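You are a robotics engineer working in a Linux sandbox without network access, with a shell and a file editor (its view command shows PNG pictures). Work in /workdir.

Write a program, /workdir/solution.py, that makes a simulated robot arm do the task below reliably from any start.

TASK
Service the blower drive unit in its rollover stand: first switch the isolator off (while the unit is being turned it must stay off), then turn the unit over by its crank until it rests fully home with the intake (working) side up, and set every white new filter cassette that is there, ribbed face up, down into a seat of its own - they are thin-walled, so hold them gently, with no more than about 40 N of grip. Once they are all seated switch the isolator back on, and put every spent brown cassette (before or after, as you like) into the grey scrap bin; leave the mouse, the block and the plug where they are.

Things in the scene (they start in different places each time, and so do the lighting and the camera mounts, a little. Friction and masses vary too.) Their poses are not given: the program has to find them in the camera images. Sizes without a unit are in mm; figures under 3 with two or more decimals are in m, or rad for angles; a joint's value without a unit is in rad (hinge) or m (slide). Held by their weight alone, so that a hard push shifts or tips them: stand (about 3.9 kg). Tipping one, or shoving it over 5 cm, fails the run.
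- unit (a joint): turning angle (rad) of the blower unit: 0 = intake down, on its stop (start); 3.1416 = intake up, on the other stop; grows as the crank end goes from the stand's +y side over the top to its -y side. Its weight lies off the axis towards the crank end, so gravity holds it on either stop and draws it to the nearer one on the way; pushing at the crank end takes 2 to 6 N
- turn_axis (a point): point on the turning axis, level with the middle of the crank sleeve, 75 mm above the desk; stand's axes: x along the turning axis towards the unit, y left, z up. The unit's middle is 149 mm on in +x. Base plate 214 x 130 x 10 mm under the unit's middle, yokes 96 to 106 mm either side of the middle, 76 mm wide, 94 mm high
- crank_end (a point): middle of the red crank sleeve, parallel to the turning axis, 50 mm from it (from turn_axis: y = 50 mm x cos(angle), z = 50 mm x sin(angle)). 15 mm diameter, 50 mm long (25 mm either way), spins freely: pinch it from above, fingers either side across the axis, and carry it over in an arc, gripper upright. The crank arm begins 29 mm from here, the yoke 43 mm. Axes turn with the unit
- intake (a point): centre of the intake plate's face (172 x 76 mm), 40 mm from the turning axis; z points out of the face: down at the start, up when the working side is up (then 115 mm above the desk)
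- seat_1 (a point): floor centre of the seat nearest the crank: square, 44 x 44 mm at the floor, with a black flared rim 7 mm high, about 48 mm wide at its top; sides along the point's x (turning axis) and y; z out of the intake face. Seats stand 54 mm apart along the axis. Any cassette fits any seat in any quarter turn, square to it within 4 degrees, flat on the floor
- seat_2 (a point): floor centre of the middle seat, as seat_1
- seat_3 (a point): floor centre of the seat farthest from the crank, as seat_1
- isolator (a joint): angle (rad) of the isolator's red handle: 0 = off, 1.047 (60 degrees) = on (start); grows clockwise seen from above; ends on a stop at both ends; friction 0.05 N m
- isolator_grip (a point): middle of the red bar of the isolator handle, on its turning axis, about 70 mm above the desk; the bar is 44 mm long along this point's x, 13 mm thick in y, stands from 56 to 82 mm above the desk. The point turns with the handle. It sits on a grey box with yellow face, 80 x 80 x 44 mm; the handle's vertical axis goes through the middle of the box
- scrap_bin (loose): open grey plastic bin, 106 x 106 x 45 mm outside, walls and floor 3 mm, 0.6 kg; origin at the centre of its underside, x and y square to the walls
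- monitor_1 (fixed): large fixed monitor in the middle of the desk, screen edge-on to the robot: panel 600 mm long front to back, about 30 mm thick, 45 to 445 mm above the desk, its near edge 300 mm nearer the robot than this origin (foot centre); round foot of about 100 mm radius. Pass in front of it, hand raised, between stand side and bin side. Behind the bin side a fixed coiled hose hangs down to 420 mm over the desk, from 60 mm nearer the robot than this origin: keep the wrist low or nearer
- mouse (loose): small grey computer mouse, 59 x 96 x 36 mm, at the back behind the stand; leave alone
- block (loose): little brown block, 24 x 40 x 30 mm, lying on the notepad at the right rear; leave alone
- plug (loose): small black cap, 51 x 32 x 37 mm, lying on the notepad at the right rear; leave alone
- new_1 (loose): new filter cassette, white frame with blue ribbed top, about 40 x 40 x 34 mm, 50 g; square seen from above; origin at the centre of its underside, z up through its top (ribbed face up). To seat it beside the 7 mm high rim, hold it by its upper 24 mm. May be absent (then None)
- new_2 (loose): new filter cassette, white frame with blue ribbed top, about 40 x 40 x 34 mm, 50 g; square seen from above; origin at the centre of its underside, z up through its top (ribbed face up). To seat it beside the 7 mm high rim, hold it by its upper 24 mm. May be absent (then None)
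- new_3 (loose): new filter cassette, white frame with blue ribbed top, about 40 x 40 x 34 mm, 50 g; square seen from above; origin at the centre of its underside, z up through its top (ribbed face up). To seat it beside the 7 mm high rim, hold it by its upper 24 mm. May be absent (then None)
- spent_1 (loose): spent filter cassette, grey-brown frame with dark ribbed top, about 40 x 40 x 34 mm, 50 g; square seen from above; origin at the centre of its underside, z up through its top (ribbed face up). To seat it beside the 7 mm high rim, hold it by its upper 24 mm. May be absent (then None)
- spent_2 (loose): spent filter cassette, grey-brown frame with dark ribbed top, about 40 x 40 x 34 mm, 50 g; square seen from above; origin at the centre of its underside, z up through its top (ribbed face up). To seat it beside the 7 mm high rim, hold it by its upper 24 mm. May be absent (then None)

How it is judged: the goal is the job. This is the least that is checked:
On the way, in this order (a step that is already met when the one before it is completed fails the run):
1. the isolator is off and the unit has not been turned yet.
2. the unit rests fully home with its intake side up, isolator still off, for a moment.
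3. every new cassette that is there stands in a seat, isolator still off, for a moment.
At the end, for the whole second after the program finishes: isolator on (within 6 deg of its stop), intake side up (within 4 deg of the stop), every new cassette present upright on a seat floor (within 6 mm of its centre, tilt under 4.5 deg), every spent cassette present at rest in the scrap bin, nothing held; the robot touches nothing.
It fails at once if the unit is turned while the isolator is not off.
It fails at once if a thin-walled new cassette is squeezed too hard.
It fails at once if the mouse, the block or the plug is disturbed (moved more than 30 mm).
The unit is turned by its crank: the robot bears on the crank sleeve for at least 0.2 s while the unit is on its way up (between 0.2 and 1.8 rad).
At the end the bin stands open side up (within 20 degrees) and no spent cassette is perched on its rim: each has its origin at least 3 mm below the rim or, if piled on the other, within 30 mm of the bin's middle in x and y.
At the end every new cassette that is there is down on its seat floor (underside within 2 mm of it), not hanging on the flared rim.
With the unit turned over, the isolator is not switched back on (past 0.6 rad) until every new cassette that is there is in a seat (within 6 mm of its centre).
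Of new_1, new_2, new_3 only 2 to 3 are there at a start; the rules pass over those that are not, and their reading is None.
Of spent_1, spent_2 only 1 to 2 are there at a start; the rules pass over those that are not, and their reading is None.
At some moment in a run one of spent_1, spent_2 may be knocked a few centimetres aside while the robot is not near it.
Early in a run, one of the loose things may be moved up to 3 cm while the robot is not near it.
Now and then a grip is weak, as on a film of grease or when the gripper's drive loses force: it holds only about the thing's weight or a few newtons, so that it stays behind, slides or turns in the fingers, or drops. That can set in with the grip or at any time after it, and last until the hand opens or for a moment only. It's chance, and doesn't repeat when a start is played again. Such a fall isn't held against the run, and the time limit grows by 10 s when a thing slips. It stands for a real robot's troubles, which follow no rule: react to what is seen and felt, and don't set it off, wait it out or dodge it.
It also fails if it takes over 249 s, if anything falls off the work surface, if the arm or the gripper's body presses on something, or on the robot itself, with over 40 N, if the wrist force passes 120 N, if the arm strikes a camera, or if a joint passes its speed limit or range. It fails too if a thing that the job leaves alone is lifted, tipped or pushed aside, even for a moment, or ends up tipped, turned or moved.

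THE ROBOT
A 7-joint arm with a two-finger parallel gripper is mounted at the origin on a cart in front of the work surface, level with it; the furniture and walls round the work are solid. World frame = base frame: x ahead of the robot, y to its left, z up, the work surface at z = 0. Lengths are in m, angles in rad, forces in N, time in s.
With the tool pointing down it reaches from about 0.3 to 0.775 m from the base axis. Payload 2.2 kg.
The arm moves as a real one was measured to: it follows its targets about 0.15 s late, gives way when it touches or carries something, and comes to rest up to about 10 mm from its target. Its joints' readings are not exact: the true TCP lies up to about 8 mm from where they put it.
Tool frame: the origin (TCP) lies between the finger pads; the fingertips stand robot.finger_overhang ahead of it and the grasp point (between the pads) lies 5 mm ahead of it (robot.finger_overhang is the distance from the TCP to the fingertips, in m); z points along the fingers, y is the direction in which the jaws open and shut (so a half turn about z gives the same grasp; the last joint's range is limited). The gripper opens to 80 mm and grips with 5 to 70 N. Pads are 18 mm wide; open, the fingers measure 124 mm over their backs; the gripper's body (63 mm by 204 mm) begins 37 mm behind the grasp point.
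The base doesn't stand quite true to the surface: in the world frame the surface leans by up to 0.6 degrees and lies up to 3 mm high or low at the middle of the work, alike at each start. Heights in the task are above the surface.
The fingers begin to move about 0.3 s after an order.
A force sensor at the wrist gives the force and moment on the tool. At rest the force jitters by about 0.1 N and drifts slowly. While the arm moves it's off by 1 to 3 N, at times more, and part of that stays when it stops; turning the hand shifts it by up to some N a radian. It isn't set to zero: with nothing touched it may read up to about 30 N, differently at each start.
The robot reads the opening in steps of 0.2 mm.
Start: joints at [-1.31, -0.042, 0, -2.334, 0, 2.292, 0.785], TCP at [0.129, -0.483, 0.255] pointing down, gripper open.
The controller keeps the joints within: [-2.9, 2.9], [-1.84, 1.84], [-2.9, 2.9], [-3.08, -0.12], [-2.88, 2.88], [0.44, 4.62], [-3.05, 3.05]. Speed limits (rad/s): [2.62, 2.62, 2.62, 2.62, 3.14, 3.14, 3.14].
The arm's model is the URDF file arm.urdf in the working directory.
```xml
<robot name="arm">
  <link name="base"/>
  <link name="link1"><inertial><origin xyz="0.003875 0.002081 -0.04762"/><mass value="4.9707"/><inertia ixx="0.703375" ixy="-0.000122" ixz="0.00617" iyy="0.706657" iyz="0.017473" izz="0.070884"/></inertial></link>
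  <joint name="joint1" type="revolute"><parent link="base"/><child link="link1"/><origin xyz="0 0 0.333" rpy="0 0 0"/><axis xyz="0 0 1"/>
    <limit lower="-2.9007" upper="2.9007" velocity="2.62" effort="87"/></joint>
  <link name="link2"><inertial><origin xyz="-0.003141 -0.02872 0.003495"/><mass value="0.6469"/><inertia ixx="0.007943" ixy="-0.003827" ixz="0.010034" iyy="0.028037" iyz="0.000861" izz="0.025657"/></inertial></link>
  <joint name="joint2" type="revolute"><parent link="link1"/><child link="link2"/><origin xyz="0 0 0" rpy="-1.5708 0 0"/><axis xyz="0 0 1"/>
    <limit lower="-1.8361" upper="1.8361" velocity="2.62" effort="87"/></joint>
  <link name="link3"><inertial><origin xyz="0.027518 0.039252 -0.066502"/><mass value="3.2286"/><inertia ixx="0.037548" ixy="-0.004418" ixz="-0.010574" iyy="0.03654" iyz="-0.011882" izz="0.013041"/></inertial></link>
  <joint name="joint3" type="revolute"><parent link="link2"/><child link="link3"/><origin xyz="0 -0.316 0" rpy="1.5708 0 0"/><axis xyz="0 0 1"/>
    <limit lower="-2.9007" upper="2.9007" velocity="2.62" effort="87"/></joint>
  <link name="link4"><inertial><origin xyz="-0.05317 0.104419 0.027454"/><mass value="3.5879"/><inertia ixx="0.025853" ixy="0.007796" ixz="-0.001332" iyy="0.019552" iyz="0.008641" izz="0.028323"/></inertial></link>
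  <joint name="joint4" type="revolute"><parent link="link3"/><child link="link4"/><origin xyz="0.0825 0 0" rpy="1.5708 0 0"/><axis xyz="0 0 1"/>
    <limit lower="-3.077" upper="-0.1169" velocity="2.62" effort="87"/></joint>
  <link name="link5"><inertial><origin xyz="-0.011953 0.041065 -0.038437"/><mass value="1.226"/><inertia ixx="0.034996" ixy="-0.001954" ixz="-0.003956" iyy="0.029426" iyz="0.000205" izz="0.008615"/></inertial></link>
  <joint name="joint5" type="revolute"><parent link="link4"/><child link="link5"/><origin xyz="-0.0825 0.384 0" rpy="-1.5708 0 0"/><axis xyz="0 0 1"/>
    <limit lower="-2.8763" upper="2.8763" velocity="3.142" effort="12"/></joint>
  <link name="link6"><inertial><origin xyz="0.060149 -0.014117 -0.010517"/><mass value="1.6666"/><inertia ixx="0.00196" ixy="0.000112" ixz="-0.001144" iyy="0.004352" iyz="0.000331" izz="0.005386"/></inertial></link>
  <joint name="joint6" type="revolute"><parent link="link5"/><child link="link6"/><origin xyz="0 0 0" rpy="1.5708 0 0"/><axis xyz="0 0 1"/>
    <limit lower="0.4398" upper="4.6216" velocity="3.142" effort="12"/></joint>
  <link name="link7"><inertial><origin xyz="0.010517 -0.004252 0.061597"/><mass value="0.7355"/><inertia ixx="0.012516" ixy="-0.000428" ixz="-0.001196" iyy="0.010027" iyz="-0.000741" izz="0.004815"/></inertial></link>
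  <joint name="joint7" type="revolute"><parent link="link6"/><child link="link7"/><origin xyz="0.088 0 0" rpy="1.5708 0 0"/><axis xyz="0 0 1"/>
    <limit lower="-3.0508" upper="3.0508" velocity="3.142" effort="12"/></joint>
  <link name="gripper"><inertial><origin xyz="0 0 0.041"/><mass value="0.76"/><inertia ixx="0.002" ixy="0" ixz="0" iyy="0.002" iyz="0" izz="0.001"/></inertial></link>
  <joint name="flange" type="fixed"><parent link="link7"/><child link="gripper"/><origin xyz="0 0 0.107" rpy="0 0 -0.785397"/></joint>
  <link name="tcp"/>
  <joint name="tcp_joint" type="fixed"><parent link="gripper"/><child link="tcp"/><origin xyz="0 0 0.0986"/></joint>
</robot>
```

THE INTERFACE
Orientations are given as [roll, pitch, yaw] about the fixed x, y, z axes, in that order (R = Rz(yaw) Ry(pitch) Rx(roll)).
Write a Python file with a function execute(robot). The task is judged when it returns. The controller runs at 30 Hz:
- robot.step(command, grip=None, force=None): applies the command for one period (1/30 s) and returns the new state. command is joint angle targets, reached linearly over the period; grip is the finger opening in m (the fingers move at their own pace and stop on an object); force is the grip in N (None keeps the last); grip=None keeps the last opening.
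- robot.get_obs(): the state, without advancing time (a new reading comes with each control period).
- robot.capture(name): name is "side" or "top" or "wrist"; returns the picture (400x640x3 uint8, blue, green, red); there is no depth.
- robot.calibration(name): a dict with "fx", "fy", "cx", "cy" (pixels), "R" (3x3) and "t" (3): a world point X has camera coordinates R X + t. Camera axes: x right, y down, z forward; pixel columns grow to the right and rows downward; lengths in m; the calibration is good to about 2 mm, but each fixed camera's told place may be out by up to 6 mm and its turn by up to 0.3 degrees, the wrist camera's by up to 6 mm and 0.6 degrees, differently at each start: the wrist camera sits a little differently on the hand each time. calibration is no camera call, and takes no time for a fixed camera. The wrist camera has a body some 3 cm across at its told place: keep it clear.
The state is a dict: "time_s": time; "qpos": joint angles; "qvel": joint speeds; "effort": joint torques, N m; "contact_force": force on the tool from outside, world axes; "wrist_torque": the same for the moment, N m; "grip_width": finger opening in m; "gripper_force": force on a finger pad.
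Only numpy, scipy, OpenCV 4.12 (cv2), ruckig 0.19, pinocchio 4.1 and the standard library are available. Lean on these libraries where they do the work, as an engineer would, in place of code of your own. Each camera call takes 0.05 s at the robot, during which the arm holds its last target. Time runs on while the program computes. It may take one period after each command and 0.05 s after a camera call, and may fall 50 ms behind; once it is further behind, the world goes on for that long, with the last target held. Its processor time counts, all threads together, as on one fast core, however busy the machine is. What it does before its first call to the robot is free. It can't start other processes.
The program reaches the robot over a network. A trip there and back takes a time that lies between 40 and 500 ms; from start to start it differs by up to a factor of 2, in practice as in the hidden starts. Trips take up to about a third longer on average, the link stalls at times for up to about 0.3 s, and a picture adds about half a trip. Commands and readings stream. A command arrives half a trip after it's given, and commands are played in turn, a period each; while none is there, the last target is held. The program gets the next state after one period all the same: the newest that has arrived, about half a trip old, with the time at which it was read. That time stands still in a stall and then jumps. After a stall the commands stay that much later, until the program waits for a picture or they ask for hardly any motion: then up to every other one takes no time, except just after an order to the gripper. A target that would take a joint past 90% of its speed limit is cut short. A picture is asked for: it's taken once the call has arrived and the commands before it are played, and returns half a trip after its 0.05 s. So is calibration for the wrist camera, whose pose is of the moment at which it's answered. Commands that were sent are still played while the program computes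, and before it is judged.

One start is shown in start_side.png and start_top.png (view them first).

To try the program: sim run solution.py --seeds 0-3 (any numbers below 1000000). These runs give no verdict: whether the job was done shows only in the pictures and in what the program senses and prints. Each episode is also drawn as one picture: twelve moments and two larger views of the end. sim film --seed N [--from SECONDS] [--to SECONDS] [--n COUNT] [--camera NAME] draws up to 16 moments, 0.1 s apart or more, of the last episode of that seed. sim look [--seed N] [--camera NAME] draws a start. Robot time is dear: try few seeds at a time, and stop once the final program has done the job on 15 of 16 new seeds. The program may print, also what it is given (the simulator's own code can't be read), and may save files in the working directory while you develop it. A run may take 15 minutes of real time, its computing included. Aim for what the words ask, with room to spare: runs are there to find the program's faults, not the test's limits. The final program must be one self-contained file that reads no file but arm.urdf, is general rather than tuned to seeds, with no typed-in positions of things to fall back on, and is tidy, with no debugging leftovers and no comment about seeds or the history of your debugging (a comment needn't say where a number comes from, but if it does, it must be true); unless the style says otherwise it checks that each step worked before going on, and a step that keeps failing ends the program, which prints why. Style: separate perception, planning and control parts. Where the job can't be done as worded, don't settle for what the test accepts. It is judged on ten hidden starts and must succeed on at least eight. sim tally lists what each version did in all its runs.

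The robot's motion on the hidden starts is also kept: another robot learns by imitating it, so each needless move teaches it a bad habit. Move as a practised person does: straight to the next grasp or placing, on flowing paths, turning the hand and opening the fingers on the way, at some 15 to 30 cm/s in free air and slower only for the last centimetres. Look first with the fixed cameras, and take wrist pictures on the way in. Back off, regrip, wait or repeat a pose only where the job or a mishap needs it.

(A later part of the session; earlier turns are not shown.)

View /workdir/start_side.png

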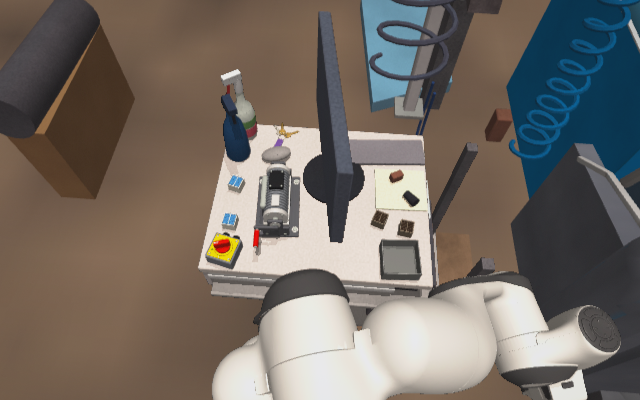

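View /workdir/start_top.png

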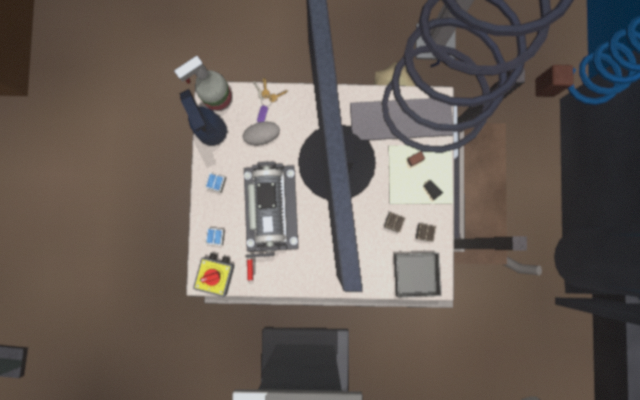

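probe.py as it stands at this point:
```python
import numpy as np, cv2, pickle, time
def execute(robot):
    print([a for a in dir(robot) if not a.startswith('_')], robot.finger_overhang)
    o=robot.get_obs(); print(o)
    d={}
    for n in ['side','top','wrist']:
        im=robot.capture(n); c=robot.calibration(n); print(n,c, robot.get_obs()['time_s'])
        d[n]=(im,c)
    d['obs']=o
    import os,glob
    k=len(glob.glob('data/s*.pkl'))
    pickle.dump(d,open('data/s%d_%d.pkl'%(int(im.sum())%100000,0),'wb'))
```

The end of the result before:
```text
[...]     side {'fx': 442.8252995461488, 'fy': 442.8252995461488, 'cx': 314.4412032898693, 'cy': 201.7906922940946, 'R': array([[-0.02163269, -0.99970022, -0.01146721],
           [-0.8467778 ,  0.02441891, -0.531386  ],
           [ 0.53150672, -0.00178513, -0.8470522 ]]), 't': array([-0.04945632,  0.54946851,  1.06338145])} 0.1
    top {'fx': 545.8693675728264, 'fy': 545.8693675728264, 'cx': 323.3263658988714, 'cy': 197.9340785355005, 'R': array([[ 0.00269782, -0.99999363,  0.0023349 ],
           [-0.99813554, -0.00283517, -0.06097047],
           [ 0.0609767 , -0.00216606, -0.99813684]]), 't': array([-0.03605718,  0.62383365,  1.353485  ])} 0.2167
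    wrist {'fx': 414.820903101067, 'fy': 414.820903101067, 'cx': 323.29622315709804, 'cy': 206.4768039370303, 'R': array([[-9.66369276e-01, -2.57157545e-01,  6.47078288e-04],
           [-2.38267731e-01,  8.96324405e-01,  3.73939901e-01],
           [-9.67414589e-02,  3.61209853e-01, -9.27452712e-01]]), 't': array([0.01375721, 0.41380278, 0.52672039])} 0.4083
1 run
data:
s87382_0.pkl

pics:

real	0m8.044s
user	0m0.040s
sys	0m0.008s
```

```bash
cd /workdir; rm data/*; cat > probe.py <<'E'
import numpy as np, cv2, pickle, time, os
def execute(robot):
    d={}
    for n in ['side','top','wrist']:
        im=robot.capture(n); c=robot.calibration(n)
        d[n]=(im,c)
    d['obs']=robot.get_obs()
    d['side2']=robot.capture('side');d['top2']=robot.capture('top')
    f='data/s%d.pkl'%(time.time_ns()%10**13)
    print(f, d['obs']['time_s'], [(-d[n][1]['R'].T@d[n][1]['t']).round(3) for n in ['side','top','wrist']])
    pickle.dump(d,open(f,'wb'))
E
time sim run probe.py --seeds 0-7; ls data pics; sim look --seed 1; sim look --seed 1 --camera top; ls pics
```

```text
seed 0: ran (1.99 s)
  peaks (forces smoothed over 0.04 s; joint_speed as a share of its limit): {'wrist_N': 0.06, 'joint_speed': 0.0}
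  printed:
    data/s2840288642231.pkl 0.4083 [array([-0.101, -0.061,  1.192]), array([ 0.54 , -0.031,  1.389]), array([ 0.163, -0.558,  0.334])]
seed 1: ran (2.14 s)
  peaks (forces smoothed over 0.04 s; joint_speed as a share of its limit): {'wrist_N': 0.06, 'joint_speed': 0.0}
  printed:
    data/s2844566798165.pkl 0.5083 [array([-0.083, -0.056,  1.215]), array([ 0.54 , -0.042,  1.385]), array([ 0.163, -0.558,  0.334])]
seed 2: ran (2.15 s)
  peaks (forces smoothed over 0.04 s; joint_speed as a share of its limit): {'wrist_N': 0.06, 'joint_speed': 0.0}
  printed:
    data/s2848078458134.pkl 0.55 [array([-0.078, -0.061,  1.21 ]), array([ 0.526, -0.05 ,  1.414]), array([ 0.163, -0.558,  0.334])]
seed 3: ran (2.03 s)
  peaks (forces smoothed over 0.04 s; joint_speed as a share of its limit): {'wrist_N': 0.06, 'joint_speed': 0.0}
  printed:
    data/s2843940482449.pkl 0.4333 [array([-0.101, -0.063,  1.207]), array([ 0.542, -0.05 ,  1.408]), array([ 0.163, -0.558,  0.334])]
seed 4: ran (2.22 s)
  peaks (forces smoothed over 0.04 s; joint_speed as a share of its limit): {'wrist_N': 0.06, 'joint_speed': 0.0}
  printed:
    data/s2851563903104.pkl 0.5167 [array([-0.094, -0.055,  1.216]), array([ 0.542, -0.044,  1.381]), array([ 0.163, -0.558,  0.334])]
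seed 5: ran (2.41 s)
  peaks (forces smoothed over 0.04 s; joint_speed as a share of its limit): {'wrist_N': 0.06, 'joint_speed': 0.0}
  printed:
    data/s2854446616853.pkl 0.7167 [array([-0.072, -0.066,  1.201]), array([ 0.517, -0.044,  1.411]), array([ 0.163, -0.558,  0.334])]
seed 6: ran (2.0 s)
  peaks (forces smoothed over 0.04 s; joint_speed as a share of its limit): {'wrist_N': 0.06, 'joint_speed': 0.0}
  printed:
    data/s2854331537326.pkl 0.4333 [array([-0.098, -0.066,  1.216]), array([ 0.525, -0.062,  1.412]), array([ 0.163, -0.558,  0.334])]
seed 7: ran (2.28 s)
  peaks (forces smoothed over 0.04 s; joint_speed as a share of its limit): {'wrist_N': 0.06, 'joint_speed': 0.0}
  printed:
    data/s2857453386496.pkl 0.5917 [array([-0.099, -0.08 ,  1.186]), array([ 0.541, -0.033,  1.381]), array([ 0.163, -0.558,  0.334])]
8 run
data:
s2840288642231.pkl
s2843940482449.pkl
s2844566798165.pkl
s2848078458134.pkl
s2851563903104.pkl
s2854331537326.pkl
s2854446616853.pkl
s2857453386496.pkl

pics:
picture: /workdir/pics/look_1.png
picture: /workdir/pics/look_2.png
look_1.png
look_2.png

real	0m22.365s
user	0m0.057s
sys	0m0.000s
```

```bash
cd /workdir/data; mv s2840288642231.pkl start0.pkl; mv s2844566798165.pkl start1.pkl; mv s2848078458134.pkl start2.pkl; mv s2843940482449.pkl start3.pkl; mv s2851563903104.pkl start4.pkl; mv s2854446616853.pkl start5.pkl; mv s2854331537326.pkl start6.pkl; mv s2857453386496.pkl start7.pkl; cd ..
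cat > v.py <<'E'
import pickle,cv2,numpy as np
for n,(x0,x1,y0,y1) in dict(top=(160,490,50,330),side=(170,470,60,320)).items():
  for g in range(2):
    L=[]
    for s in range(4*g,4*g+4):
        d=pickle.load(open(f'data/start{s}.pkl','rb'))
        L.append(cv2.resize(d[n][0][y0:y1,x0:x1],None,fx=3,fy=3,interpolation=cv2.INTER_CUBIC))
    cv2.imwrite(f'pics/{n}{g}.png',np.vstack([np.hstack(L[:2]),np.hstack(L[2:])]))
E
python v.py
```

View /workdir/pics/top0.png

View /workdir/pics/top1.png

View /workdir/pics/side0.png

View /workdir/pics/side1.png

View /workdir/pics/look_1.png

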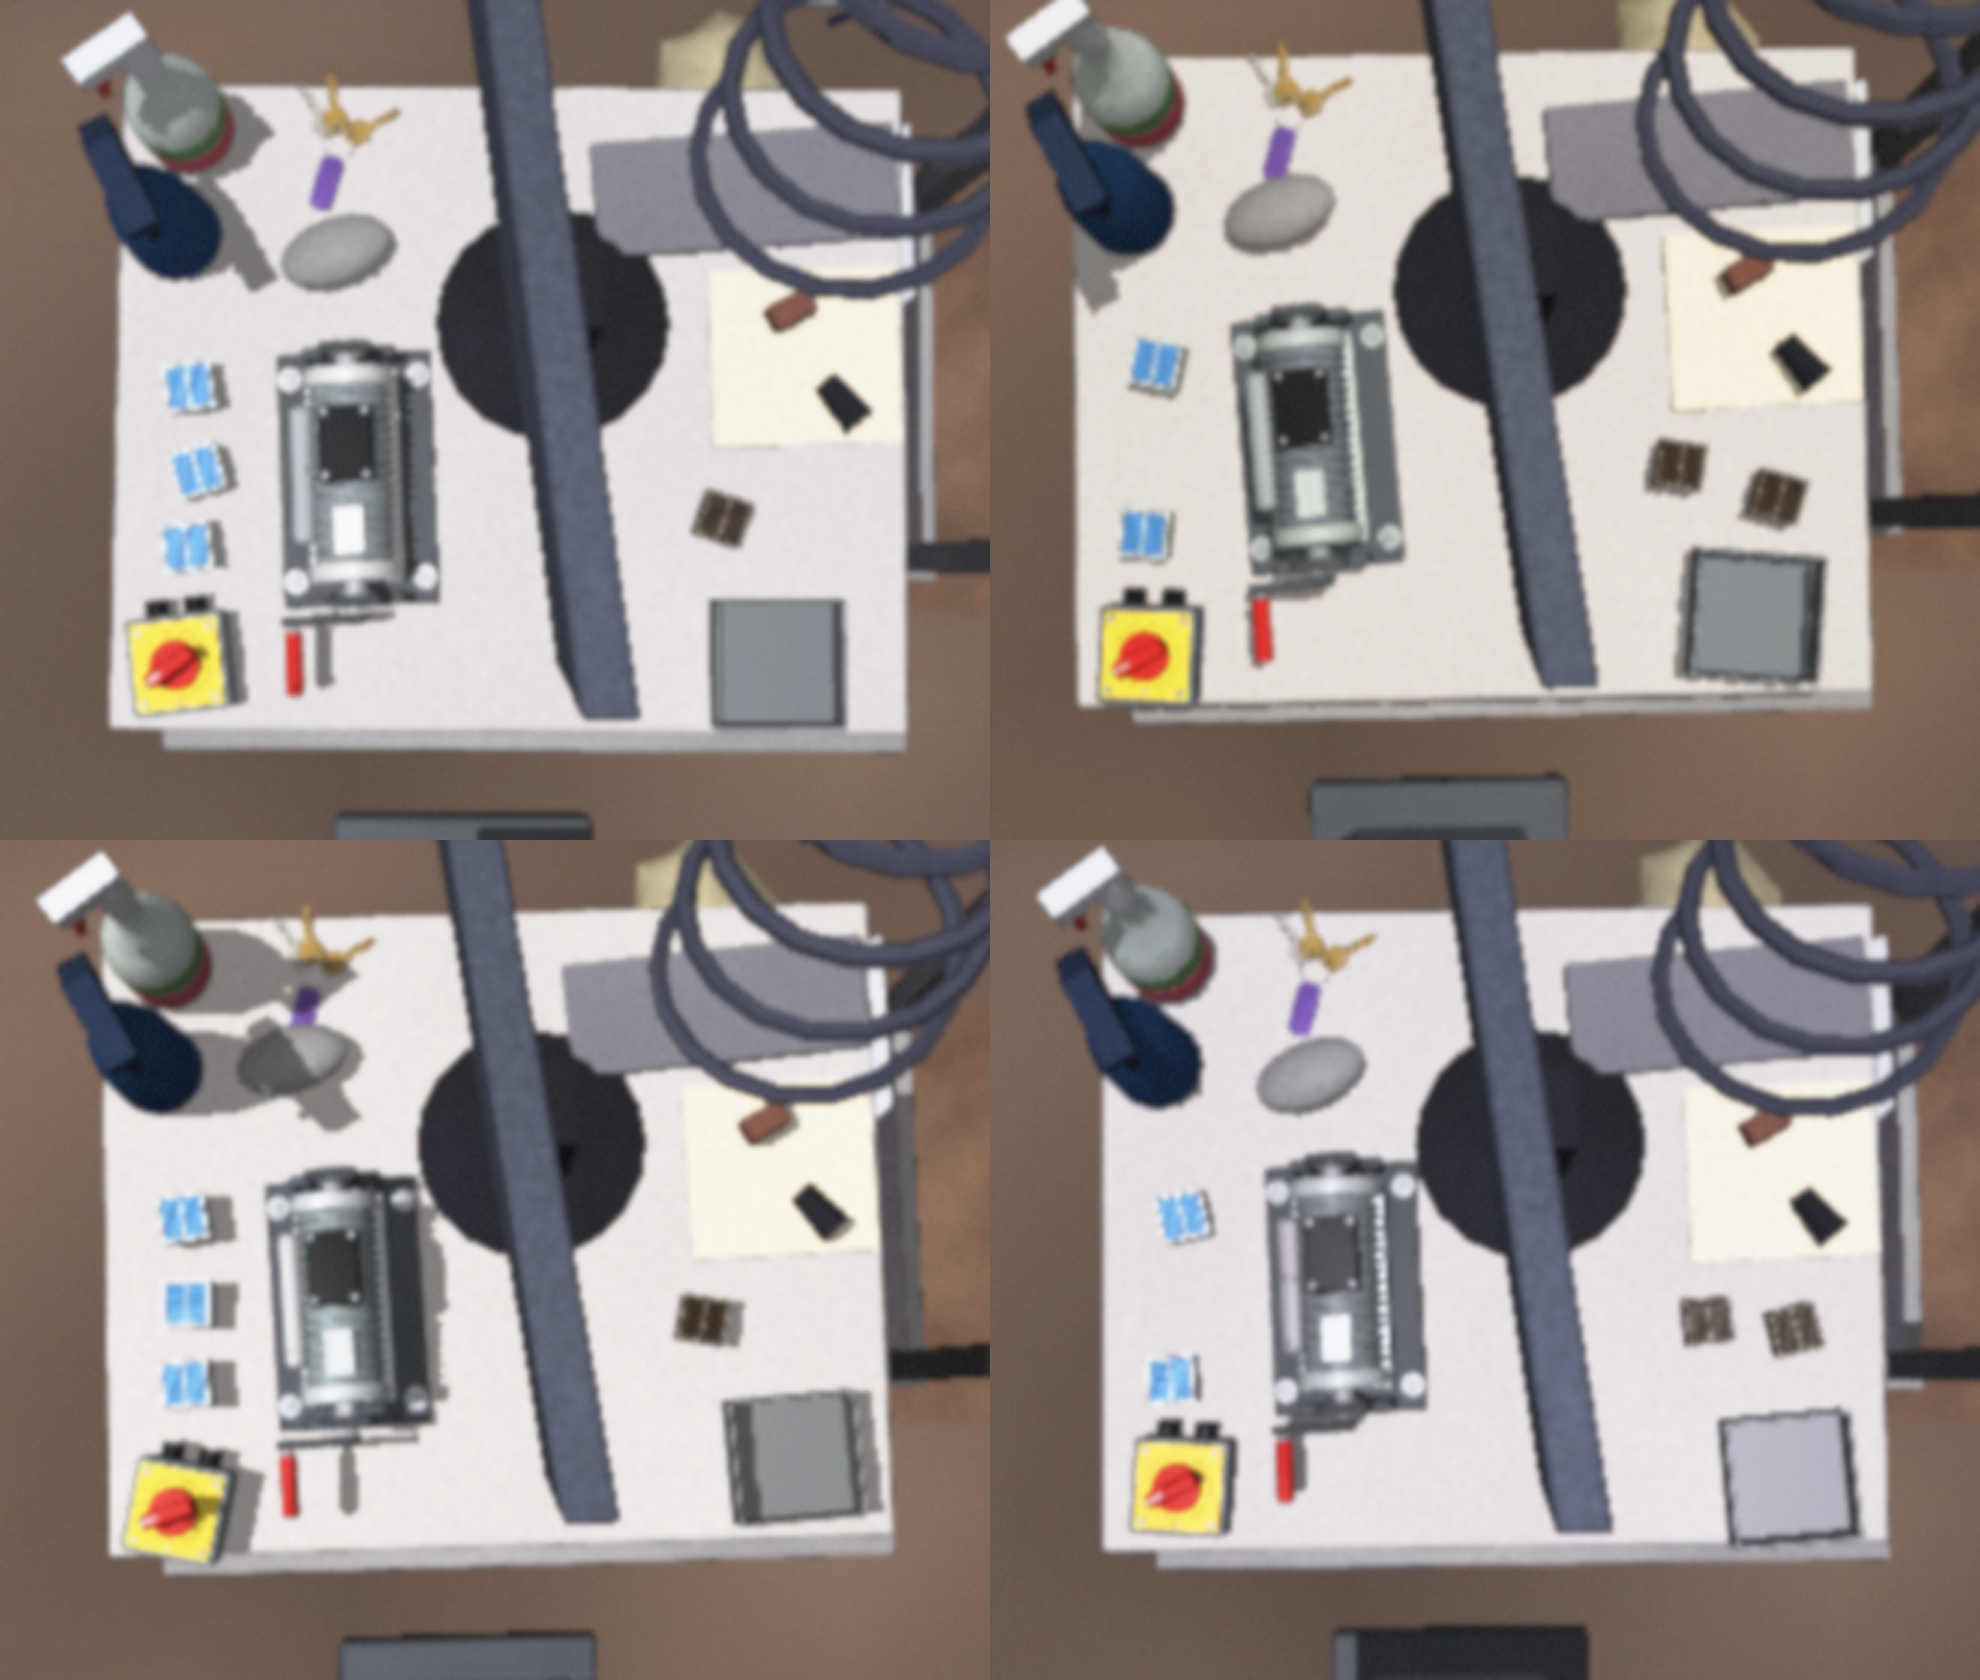

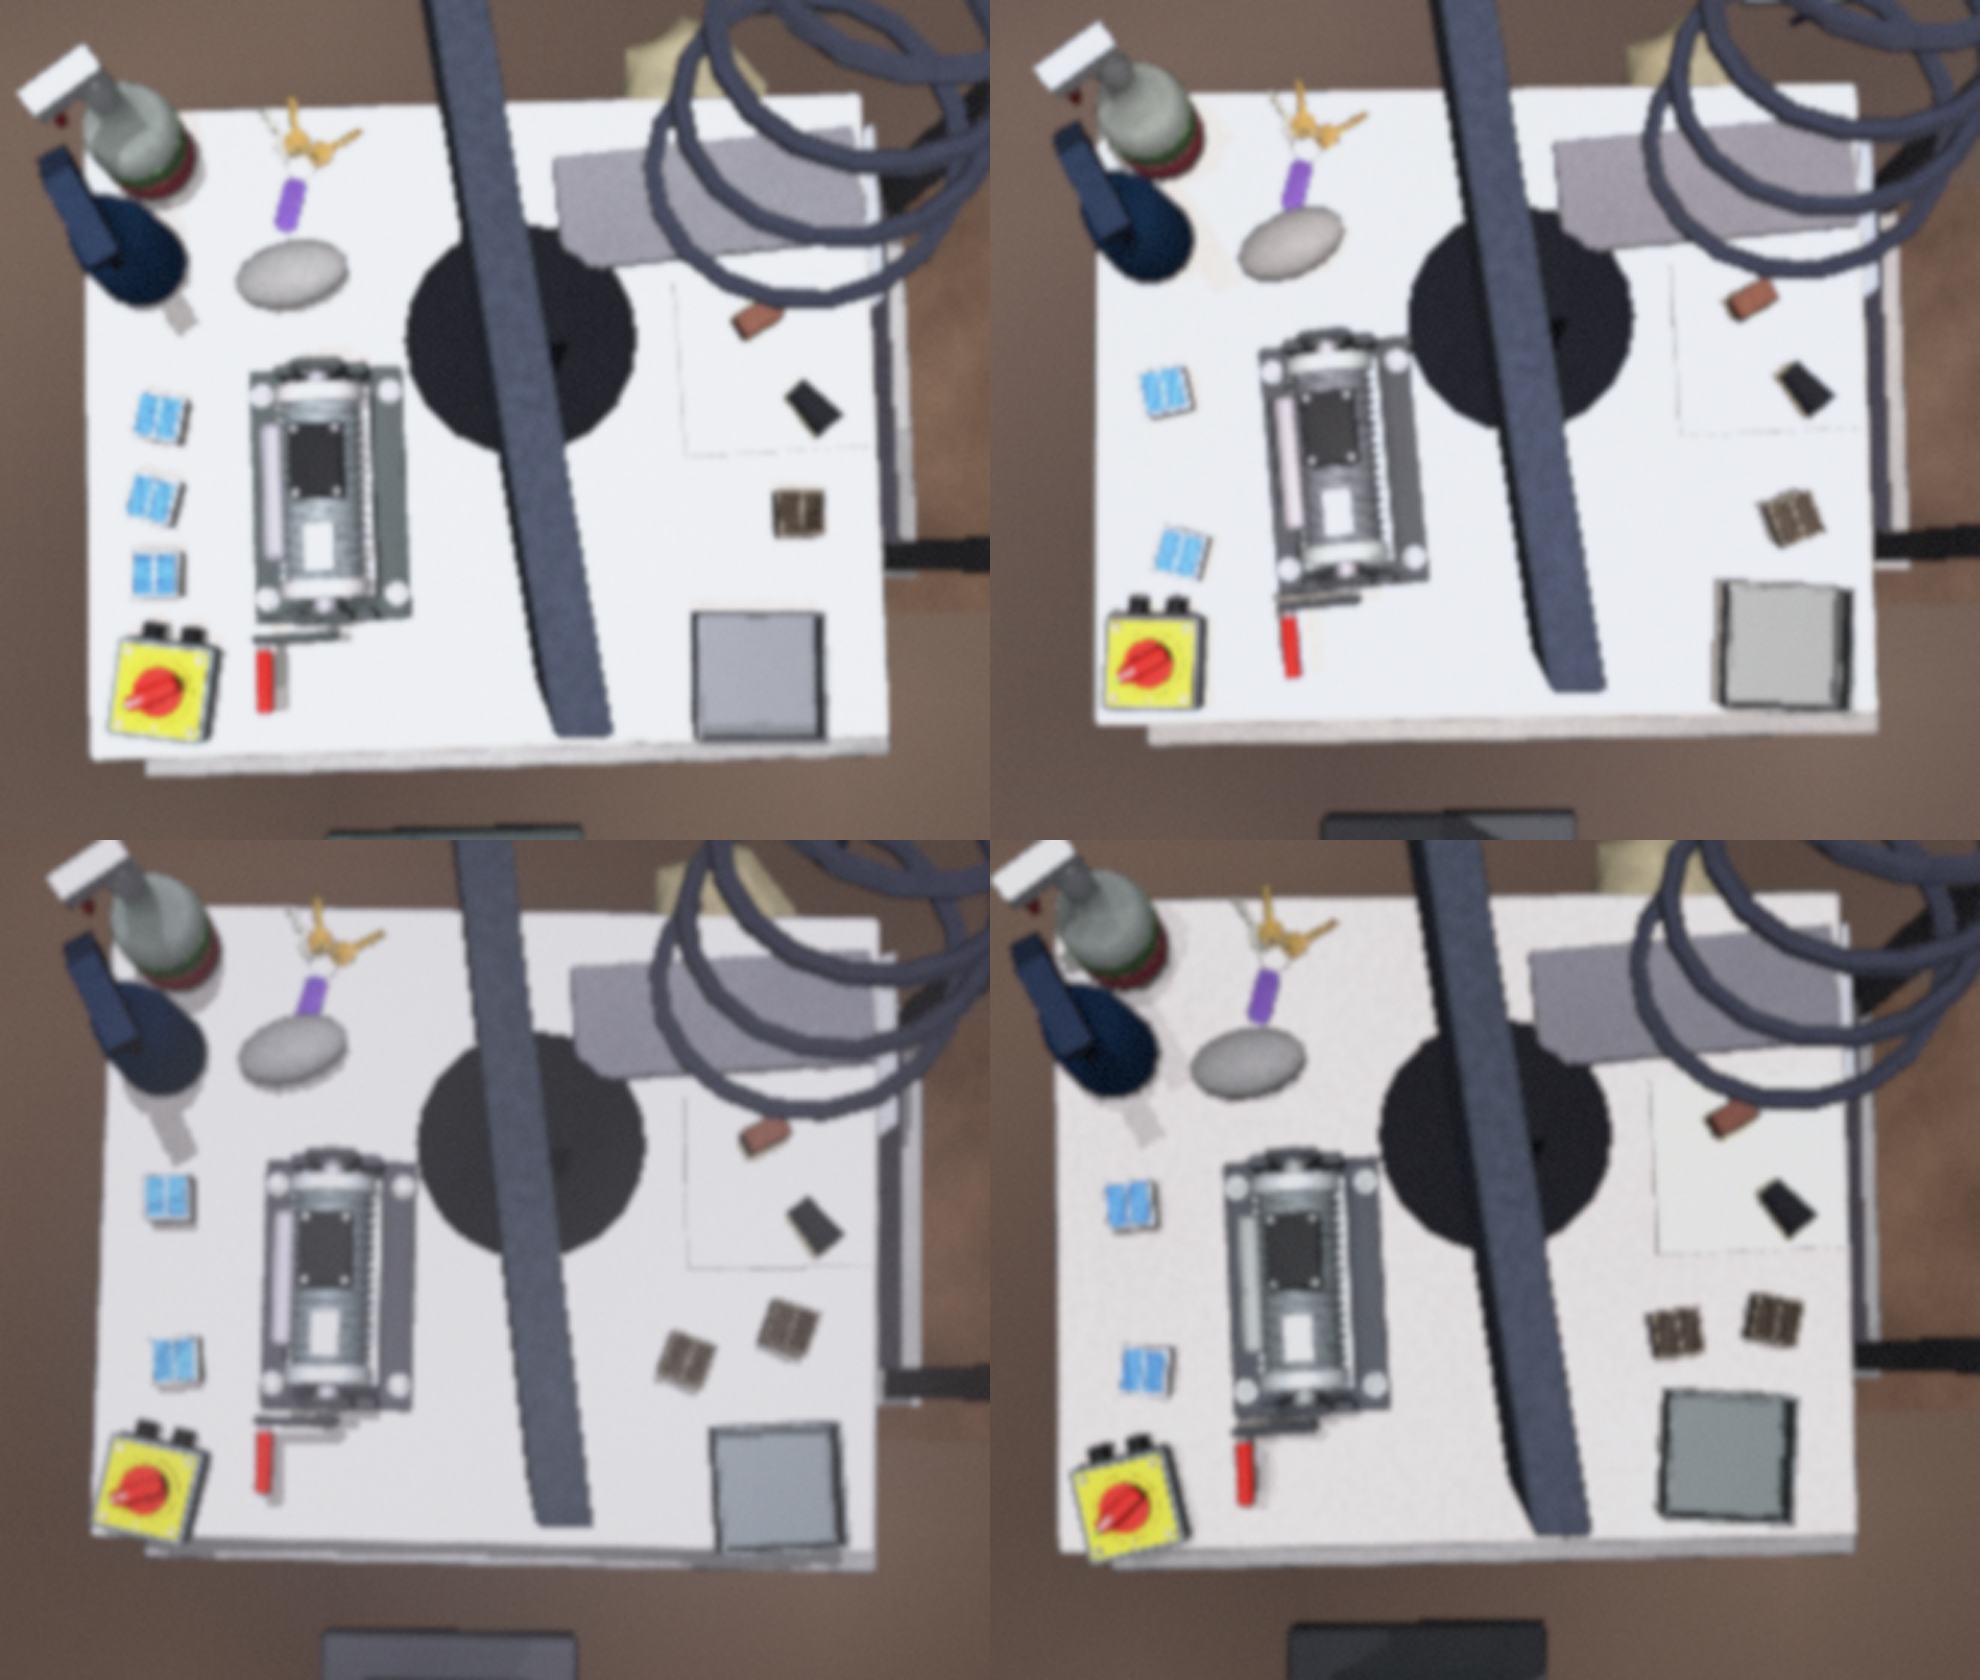

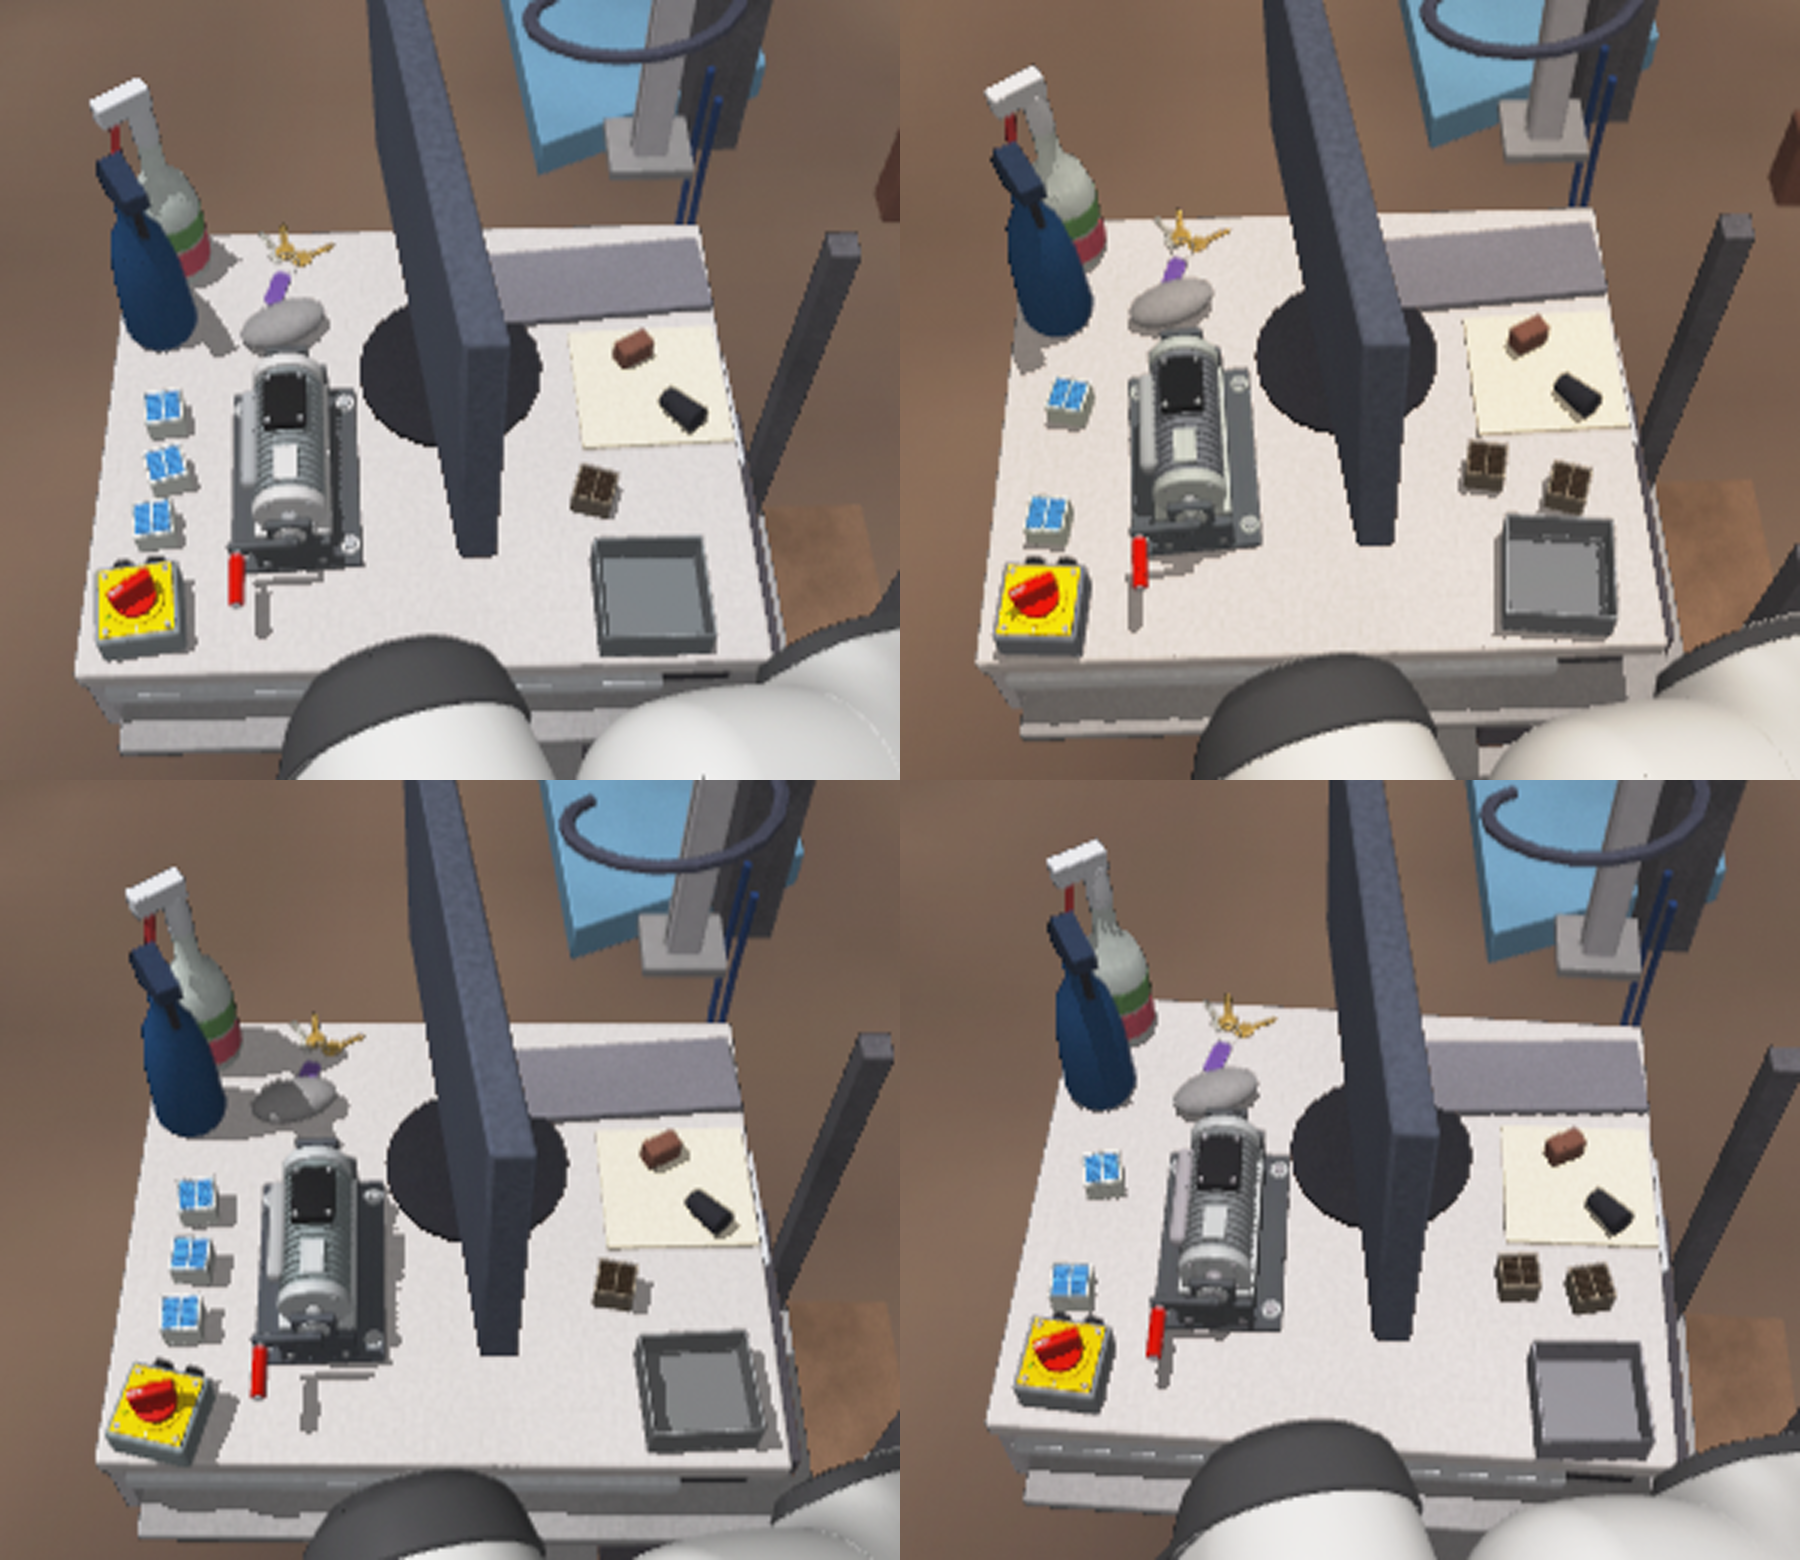

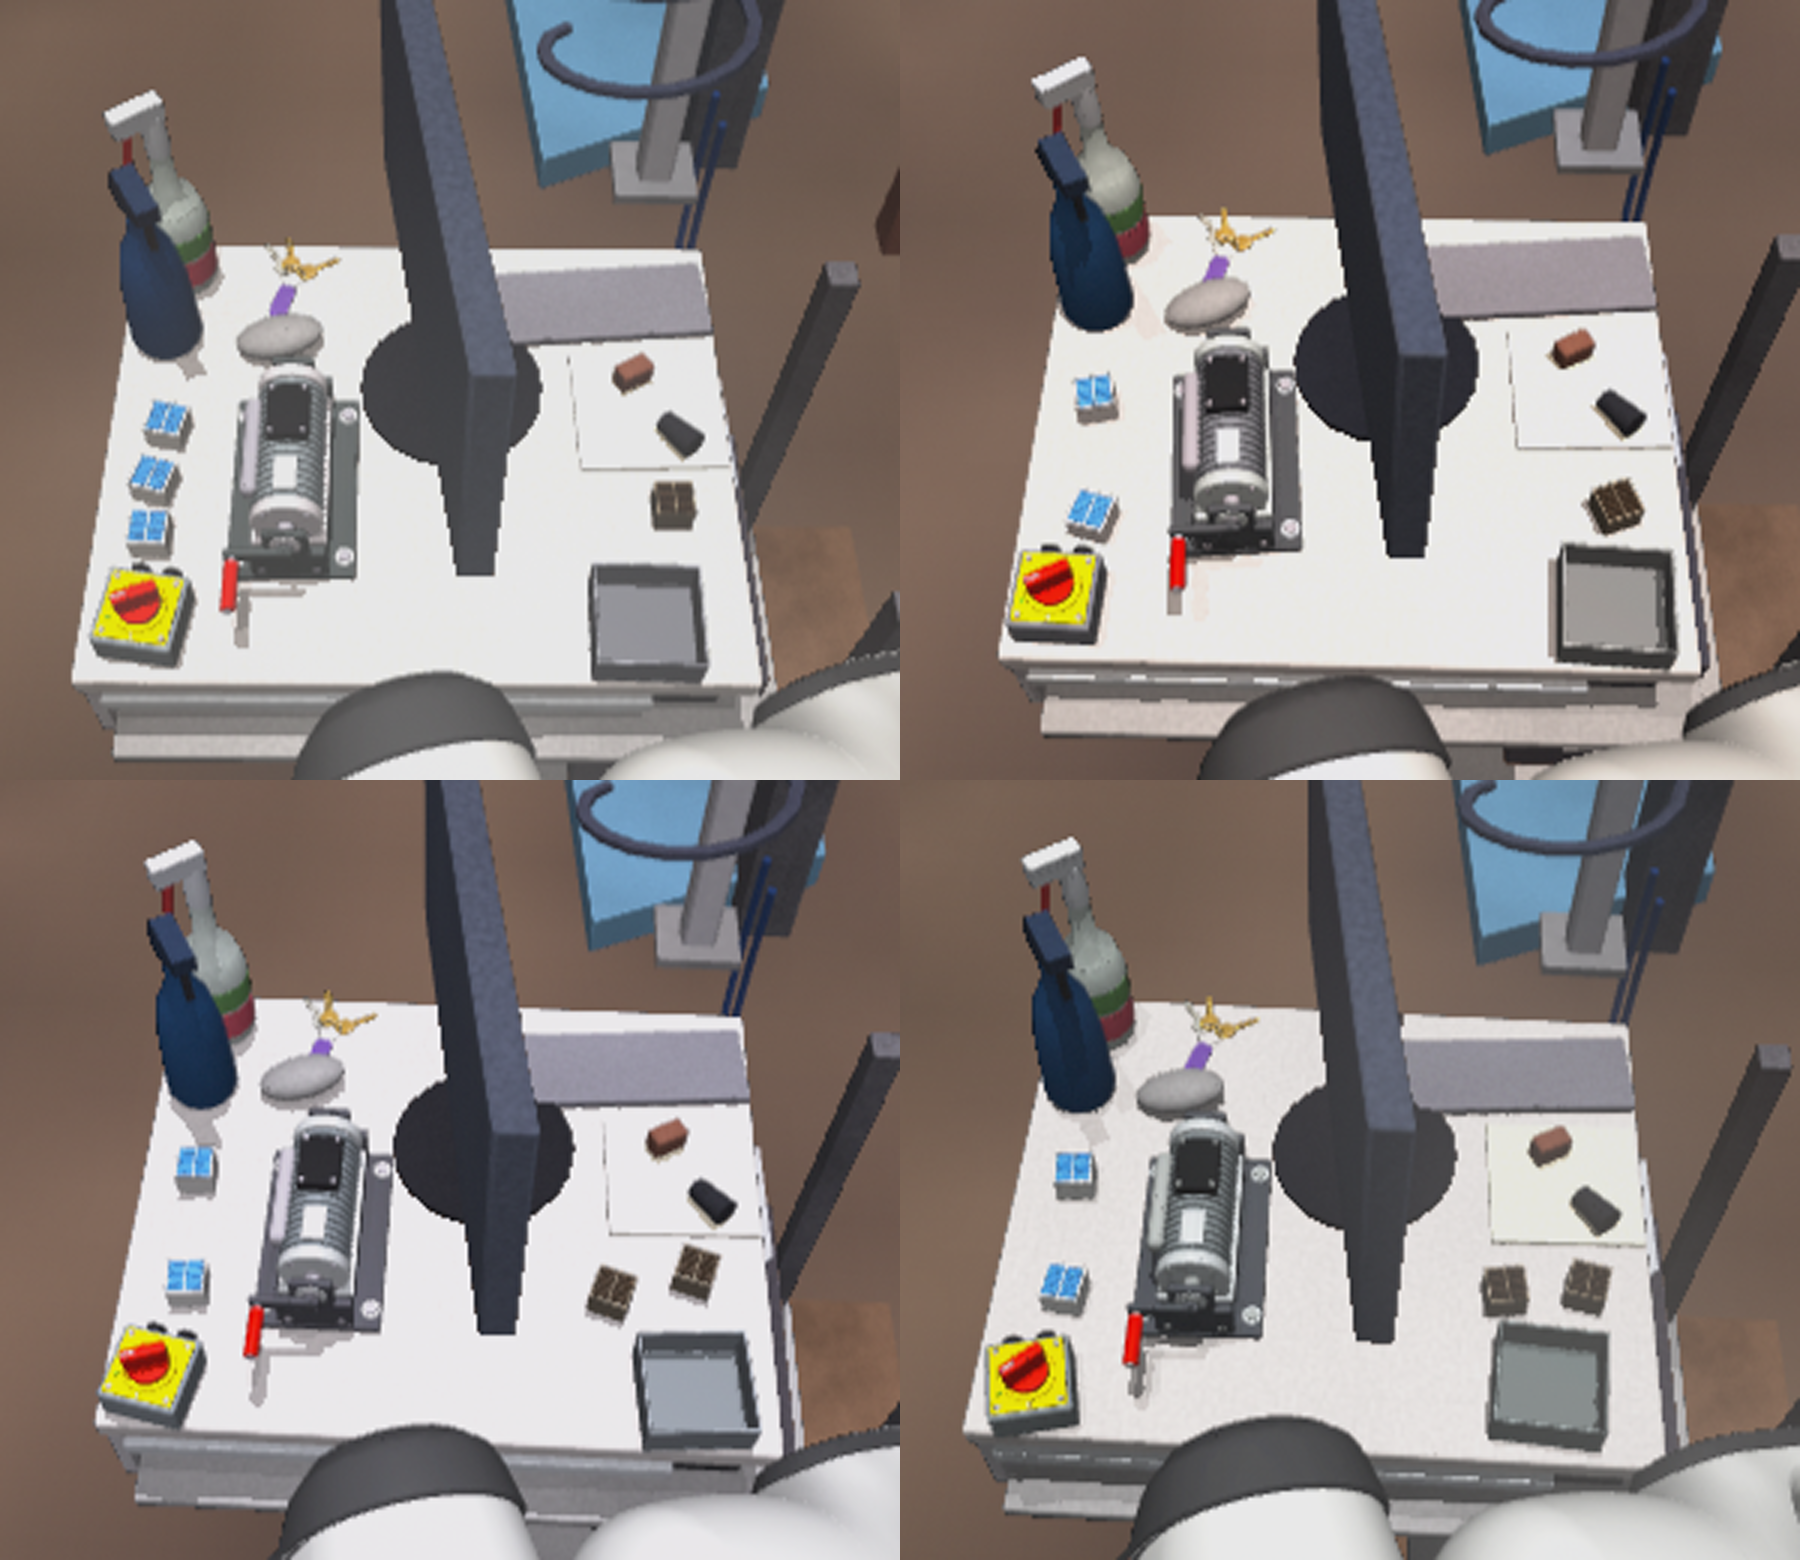

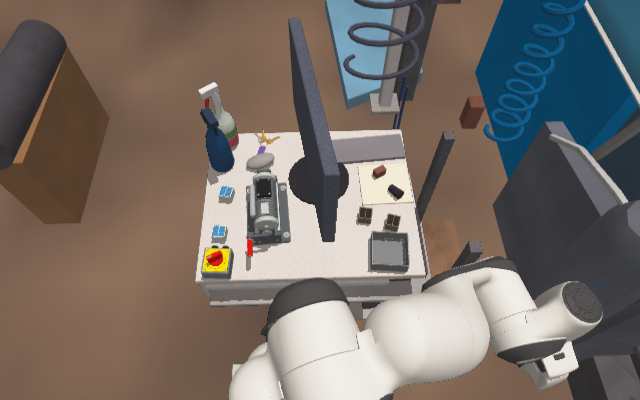

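```bash
cd /workdir; cat > u.py <<'E'
import pickle,cv2,numpy as np, pinocchio as pin
np.set_printoptions(precision=4,suppress=True,linewidth=160)
def P(c): return np.array([[c['fx'],0,c['cx']],[0,c['fy'],c['cy']],[0,0,1]])@np.c_[c['R'],c['t']]
def rect(im,c,z,x0,x1,y0,y1,s=0.001):
    # image rows: x decreasing, cols: y decreasing
    A=np.array([[0,-s,x1],[-s,0,y1],[0,0,z],[0,0,1]])
    return cv2.warpPerspective(im,P(c)@A,(int(round((y1-y0)/s)),int(round((x1-x0)/s))),flags=cv2.INTER_CUBIC|cv2.WARP_INVERSE_MAP)
def tri(c1,p1,c2,p2):
    X=cv2.triangulatePoints(P(c1),P(c2),np.array(p1,float),np.array(p2,float)).ravel(); return X[:3]/X[3]
m=pin.buildModelFromUrdf('arm.urdf'); D=m.createData(); fid=m.getFrameId('tcp')
def fk(q):
    pin.framesForwardKinematics(m,D,np.array(q)); return D.oMf[fid].homogeneous.copy()
E
cat > v.py <<'E'
from u import *
L=[]
for s in range(8):
    d=pickle.load(open(f'data/start{s}.pkl','rb'))
    c=d['wrist'][1]; T=np.eye(4);T[:3,:3]=c['R'];T[:3,3]=c['t']
    H=np.linalg.inv(fk(d['obs']['qpos']))@np.linalg.inv(T)
    print(H[:3].ravel(),c['fx'],c['cx'],c['cy'])
    if s in(0,):
        r=rect(*d['top'],0,0.2,0.9,-0.45,0.45)
        for x in np.arange(0.2,0.9,0.1): 
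            cv2.line(r,(0,int((0.9-x)*1000)),(900,int((0.9-x)*1000)),(0,255,0)); cv2.putText(r,'%.1f'%x,(0,int((0.9-x)*1000)),0,.5,(0,255,0))
        for y in np.arange(-.4,0.45,0.1):
            cv2.line(r,(int((.45-y)*1000),0),(int((.45-y)*1000),700),(0,255,0)); cv2.putText(r,'%.1f'%y,(int((.45-y)*1000),20),0,.5,(0,255,0))
        w=np.zeros((700,640,3),np.uint8); w[:400]=d['wrist'][0]
        cv2.imwrite('pics/a.png',np.hstack([r,w]))
        c1=d['top'][1];c2=d['side'][1]
        f=lambda a,b: tri(c1,(160+a[0]/3,50+a[1]/3),c2,(170+b[0]/3,60+b[1]/3))
        print('mon near bottom',f((585,716),(468,347)),f((637,716),(508,343)), 'crank',f((294,663),(236,580)),'bluebottle top',f((95,125),(110,160)),'white',f((105,48),(120,97)))
print(fk(d['obs']['qpos']))
E
python v.py
```

View /workdir/pics/a.png

```text
[-0.0007 -0.928  -0.3725  0.0814  1.     -0.0009  0.0003 -0.0136 -0.0007 -0.3725  0.928  -0.0796] 414.820903101067 323.29622315709804 206.4768039370303
mon near bottom [ 0.4407 -0.0887  0.4313] [ 0.4411 -0.1178  0.4345] crank [0.4438 0.1244 0.0591] bluebottle top [0.8468 0.2569 0.2012] white [0.8912 0.2413 0.2437]
[-0.0007 -0.928  -0.3725  0.0814  1.     -0.0009  0.0003 -0.0135 -0.0006 -0.3725  0.928  -0.0796] 414.820903101067 323.29622315709804 206.4768039370303
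[-0.0007 -0.928  -0.3725  0.0814  1.     -0.0009  0.0003 -0.0135 -0.0007 -0.3725  0.928  -0.0796] 414.820903101067 323.29622315709804 206.4768039370303
[-0.0007 -0.928  -0.3725  0.0814  1.     -0.0009  0.0003 -0.0136 -0.0006 -0.3725  0.928  -0.0796] 414.820903101067 323.29622315709804 206.4768039370303
[-0.0007 -0.928  -0.3725  0.0814  1.     -0.0009  0.0003 -0.0136 -0.0006 -0.3725  0.928  -0.0796] 414.820903101067 323.29622315709804 206.4768039370303
[-0.0007 -0.928  -0.3725  0.0814  1.     -0.0009  0.0003 -0.0135 -0.0006 -0.3725  0.928  -0.0796] 414.820903101067 323.29622315709804 206.4768039370303
[-0.0007 -0.928  -0.3725  0.0814  1.     -0.0009  0.0003 -0.0136 -0.0007 -0.3725  0.928  -0.0796] 414.820903101067 323.29622315709804 206.4768039370303
[-0.0007 -0.928  -0.3725  0.0814  1.     -0.0009  0.0003 -0.0135 -0.0007 -0.3725  0.928  -0.0796] 414.820903101067 323.29622315709804 206.4768039370303
[[ 0.2578 -0.9662 -0.0004  0.1287]
 [-0.9662 -0.2578  0.0015 -0.4824]
 [-0.0015 -0.     -1.      0.2543]
 [ 0.      0.      0.      1.    ]]
```

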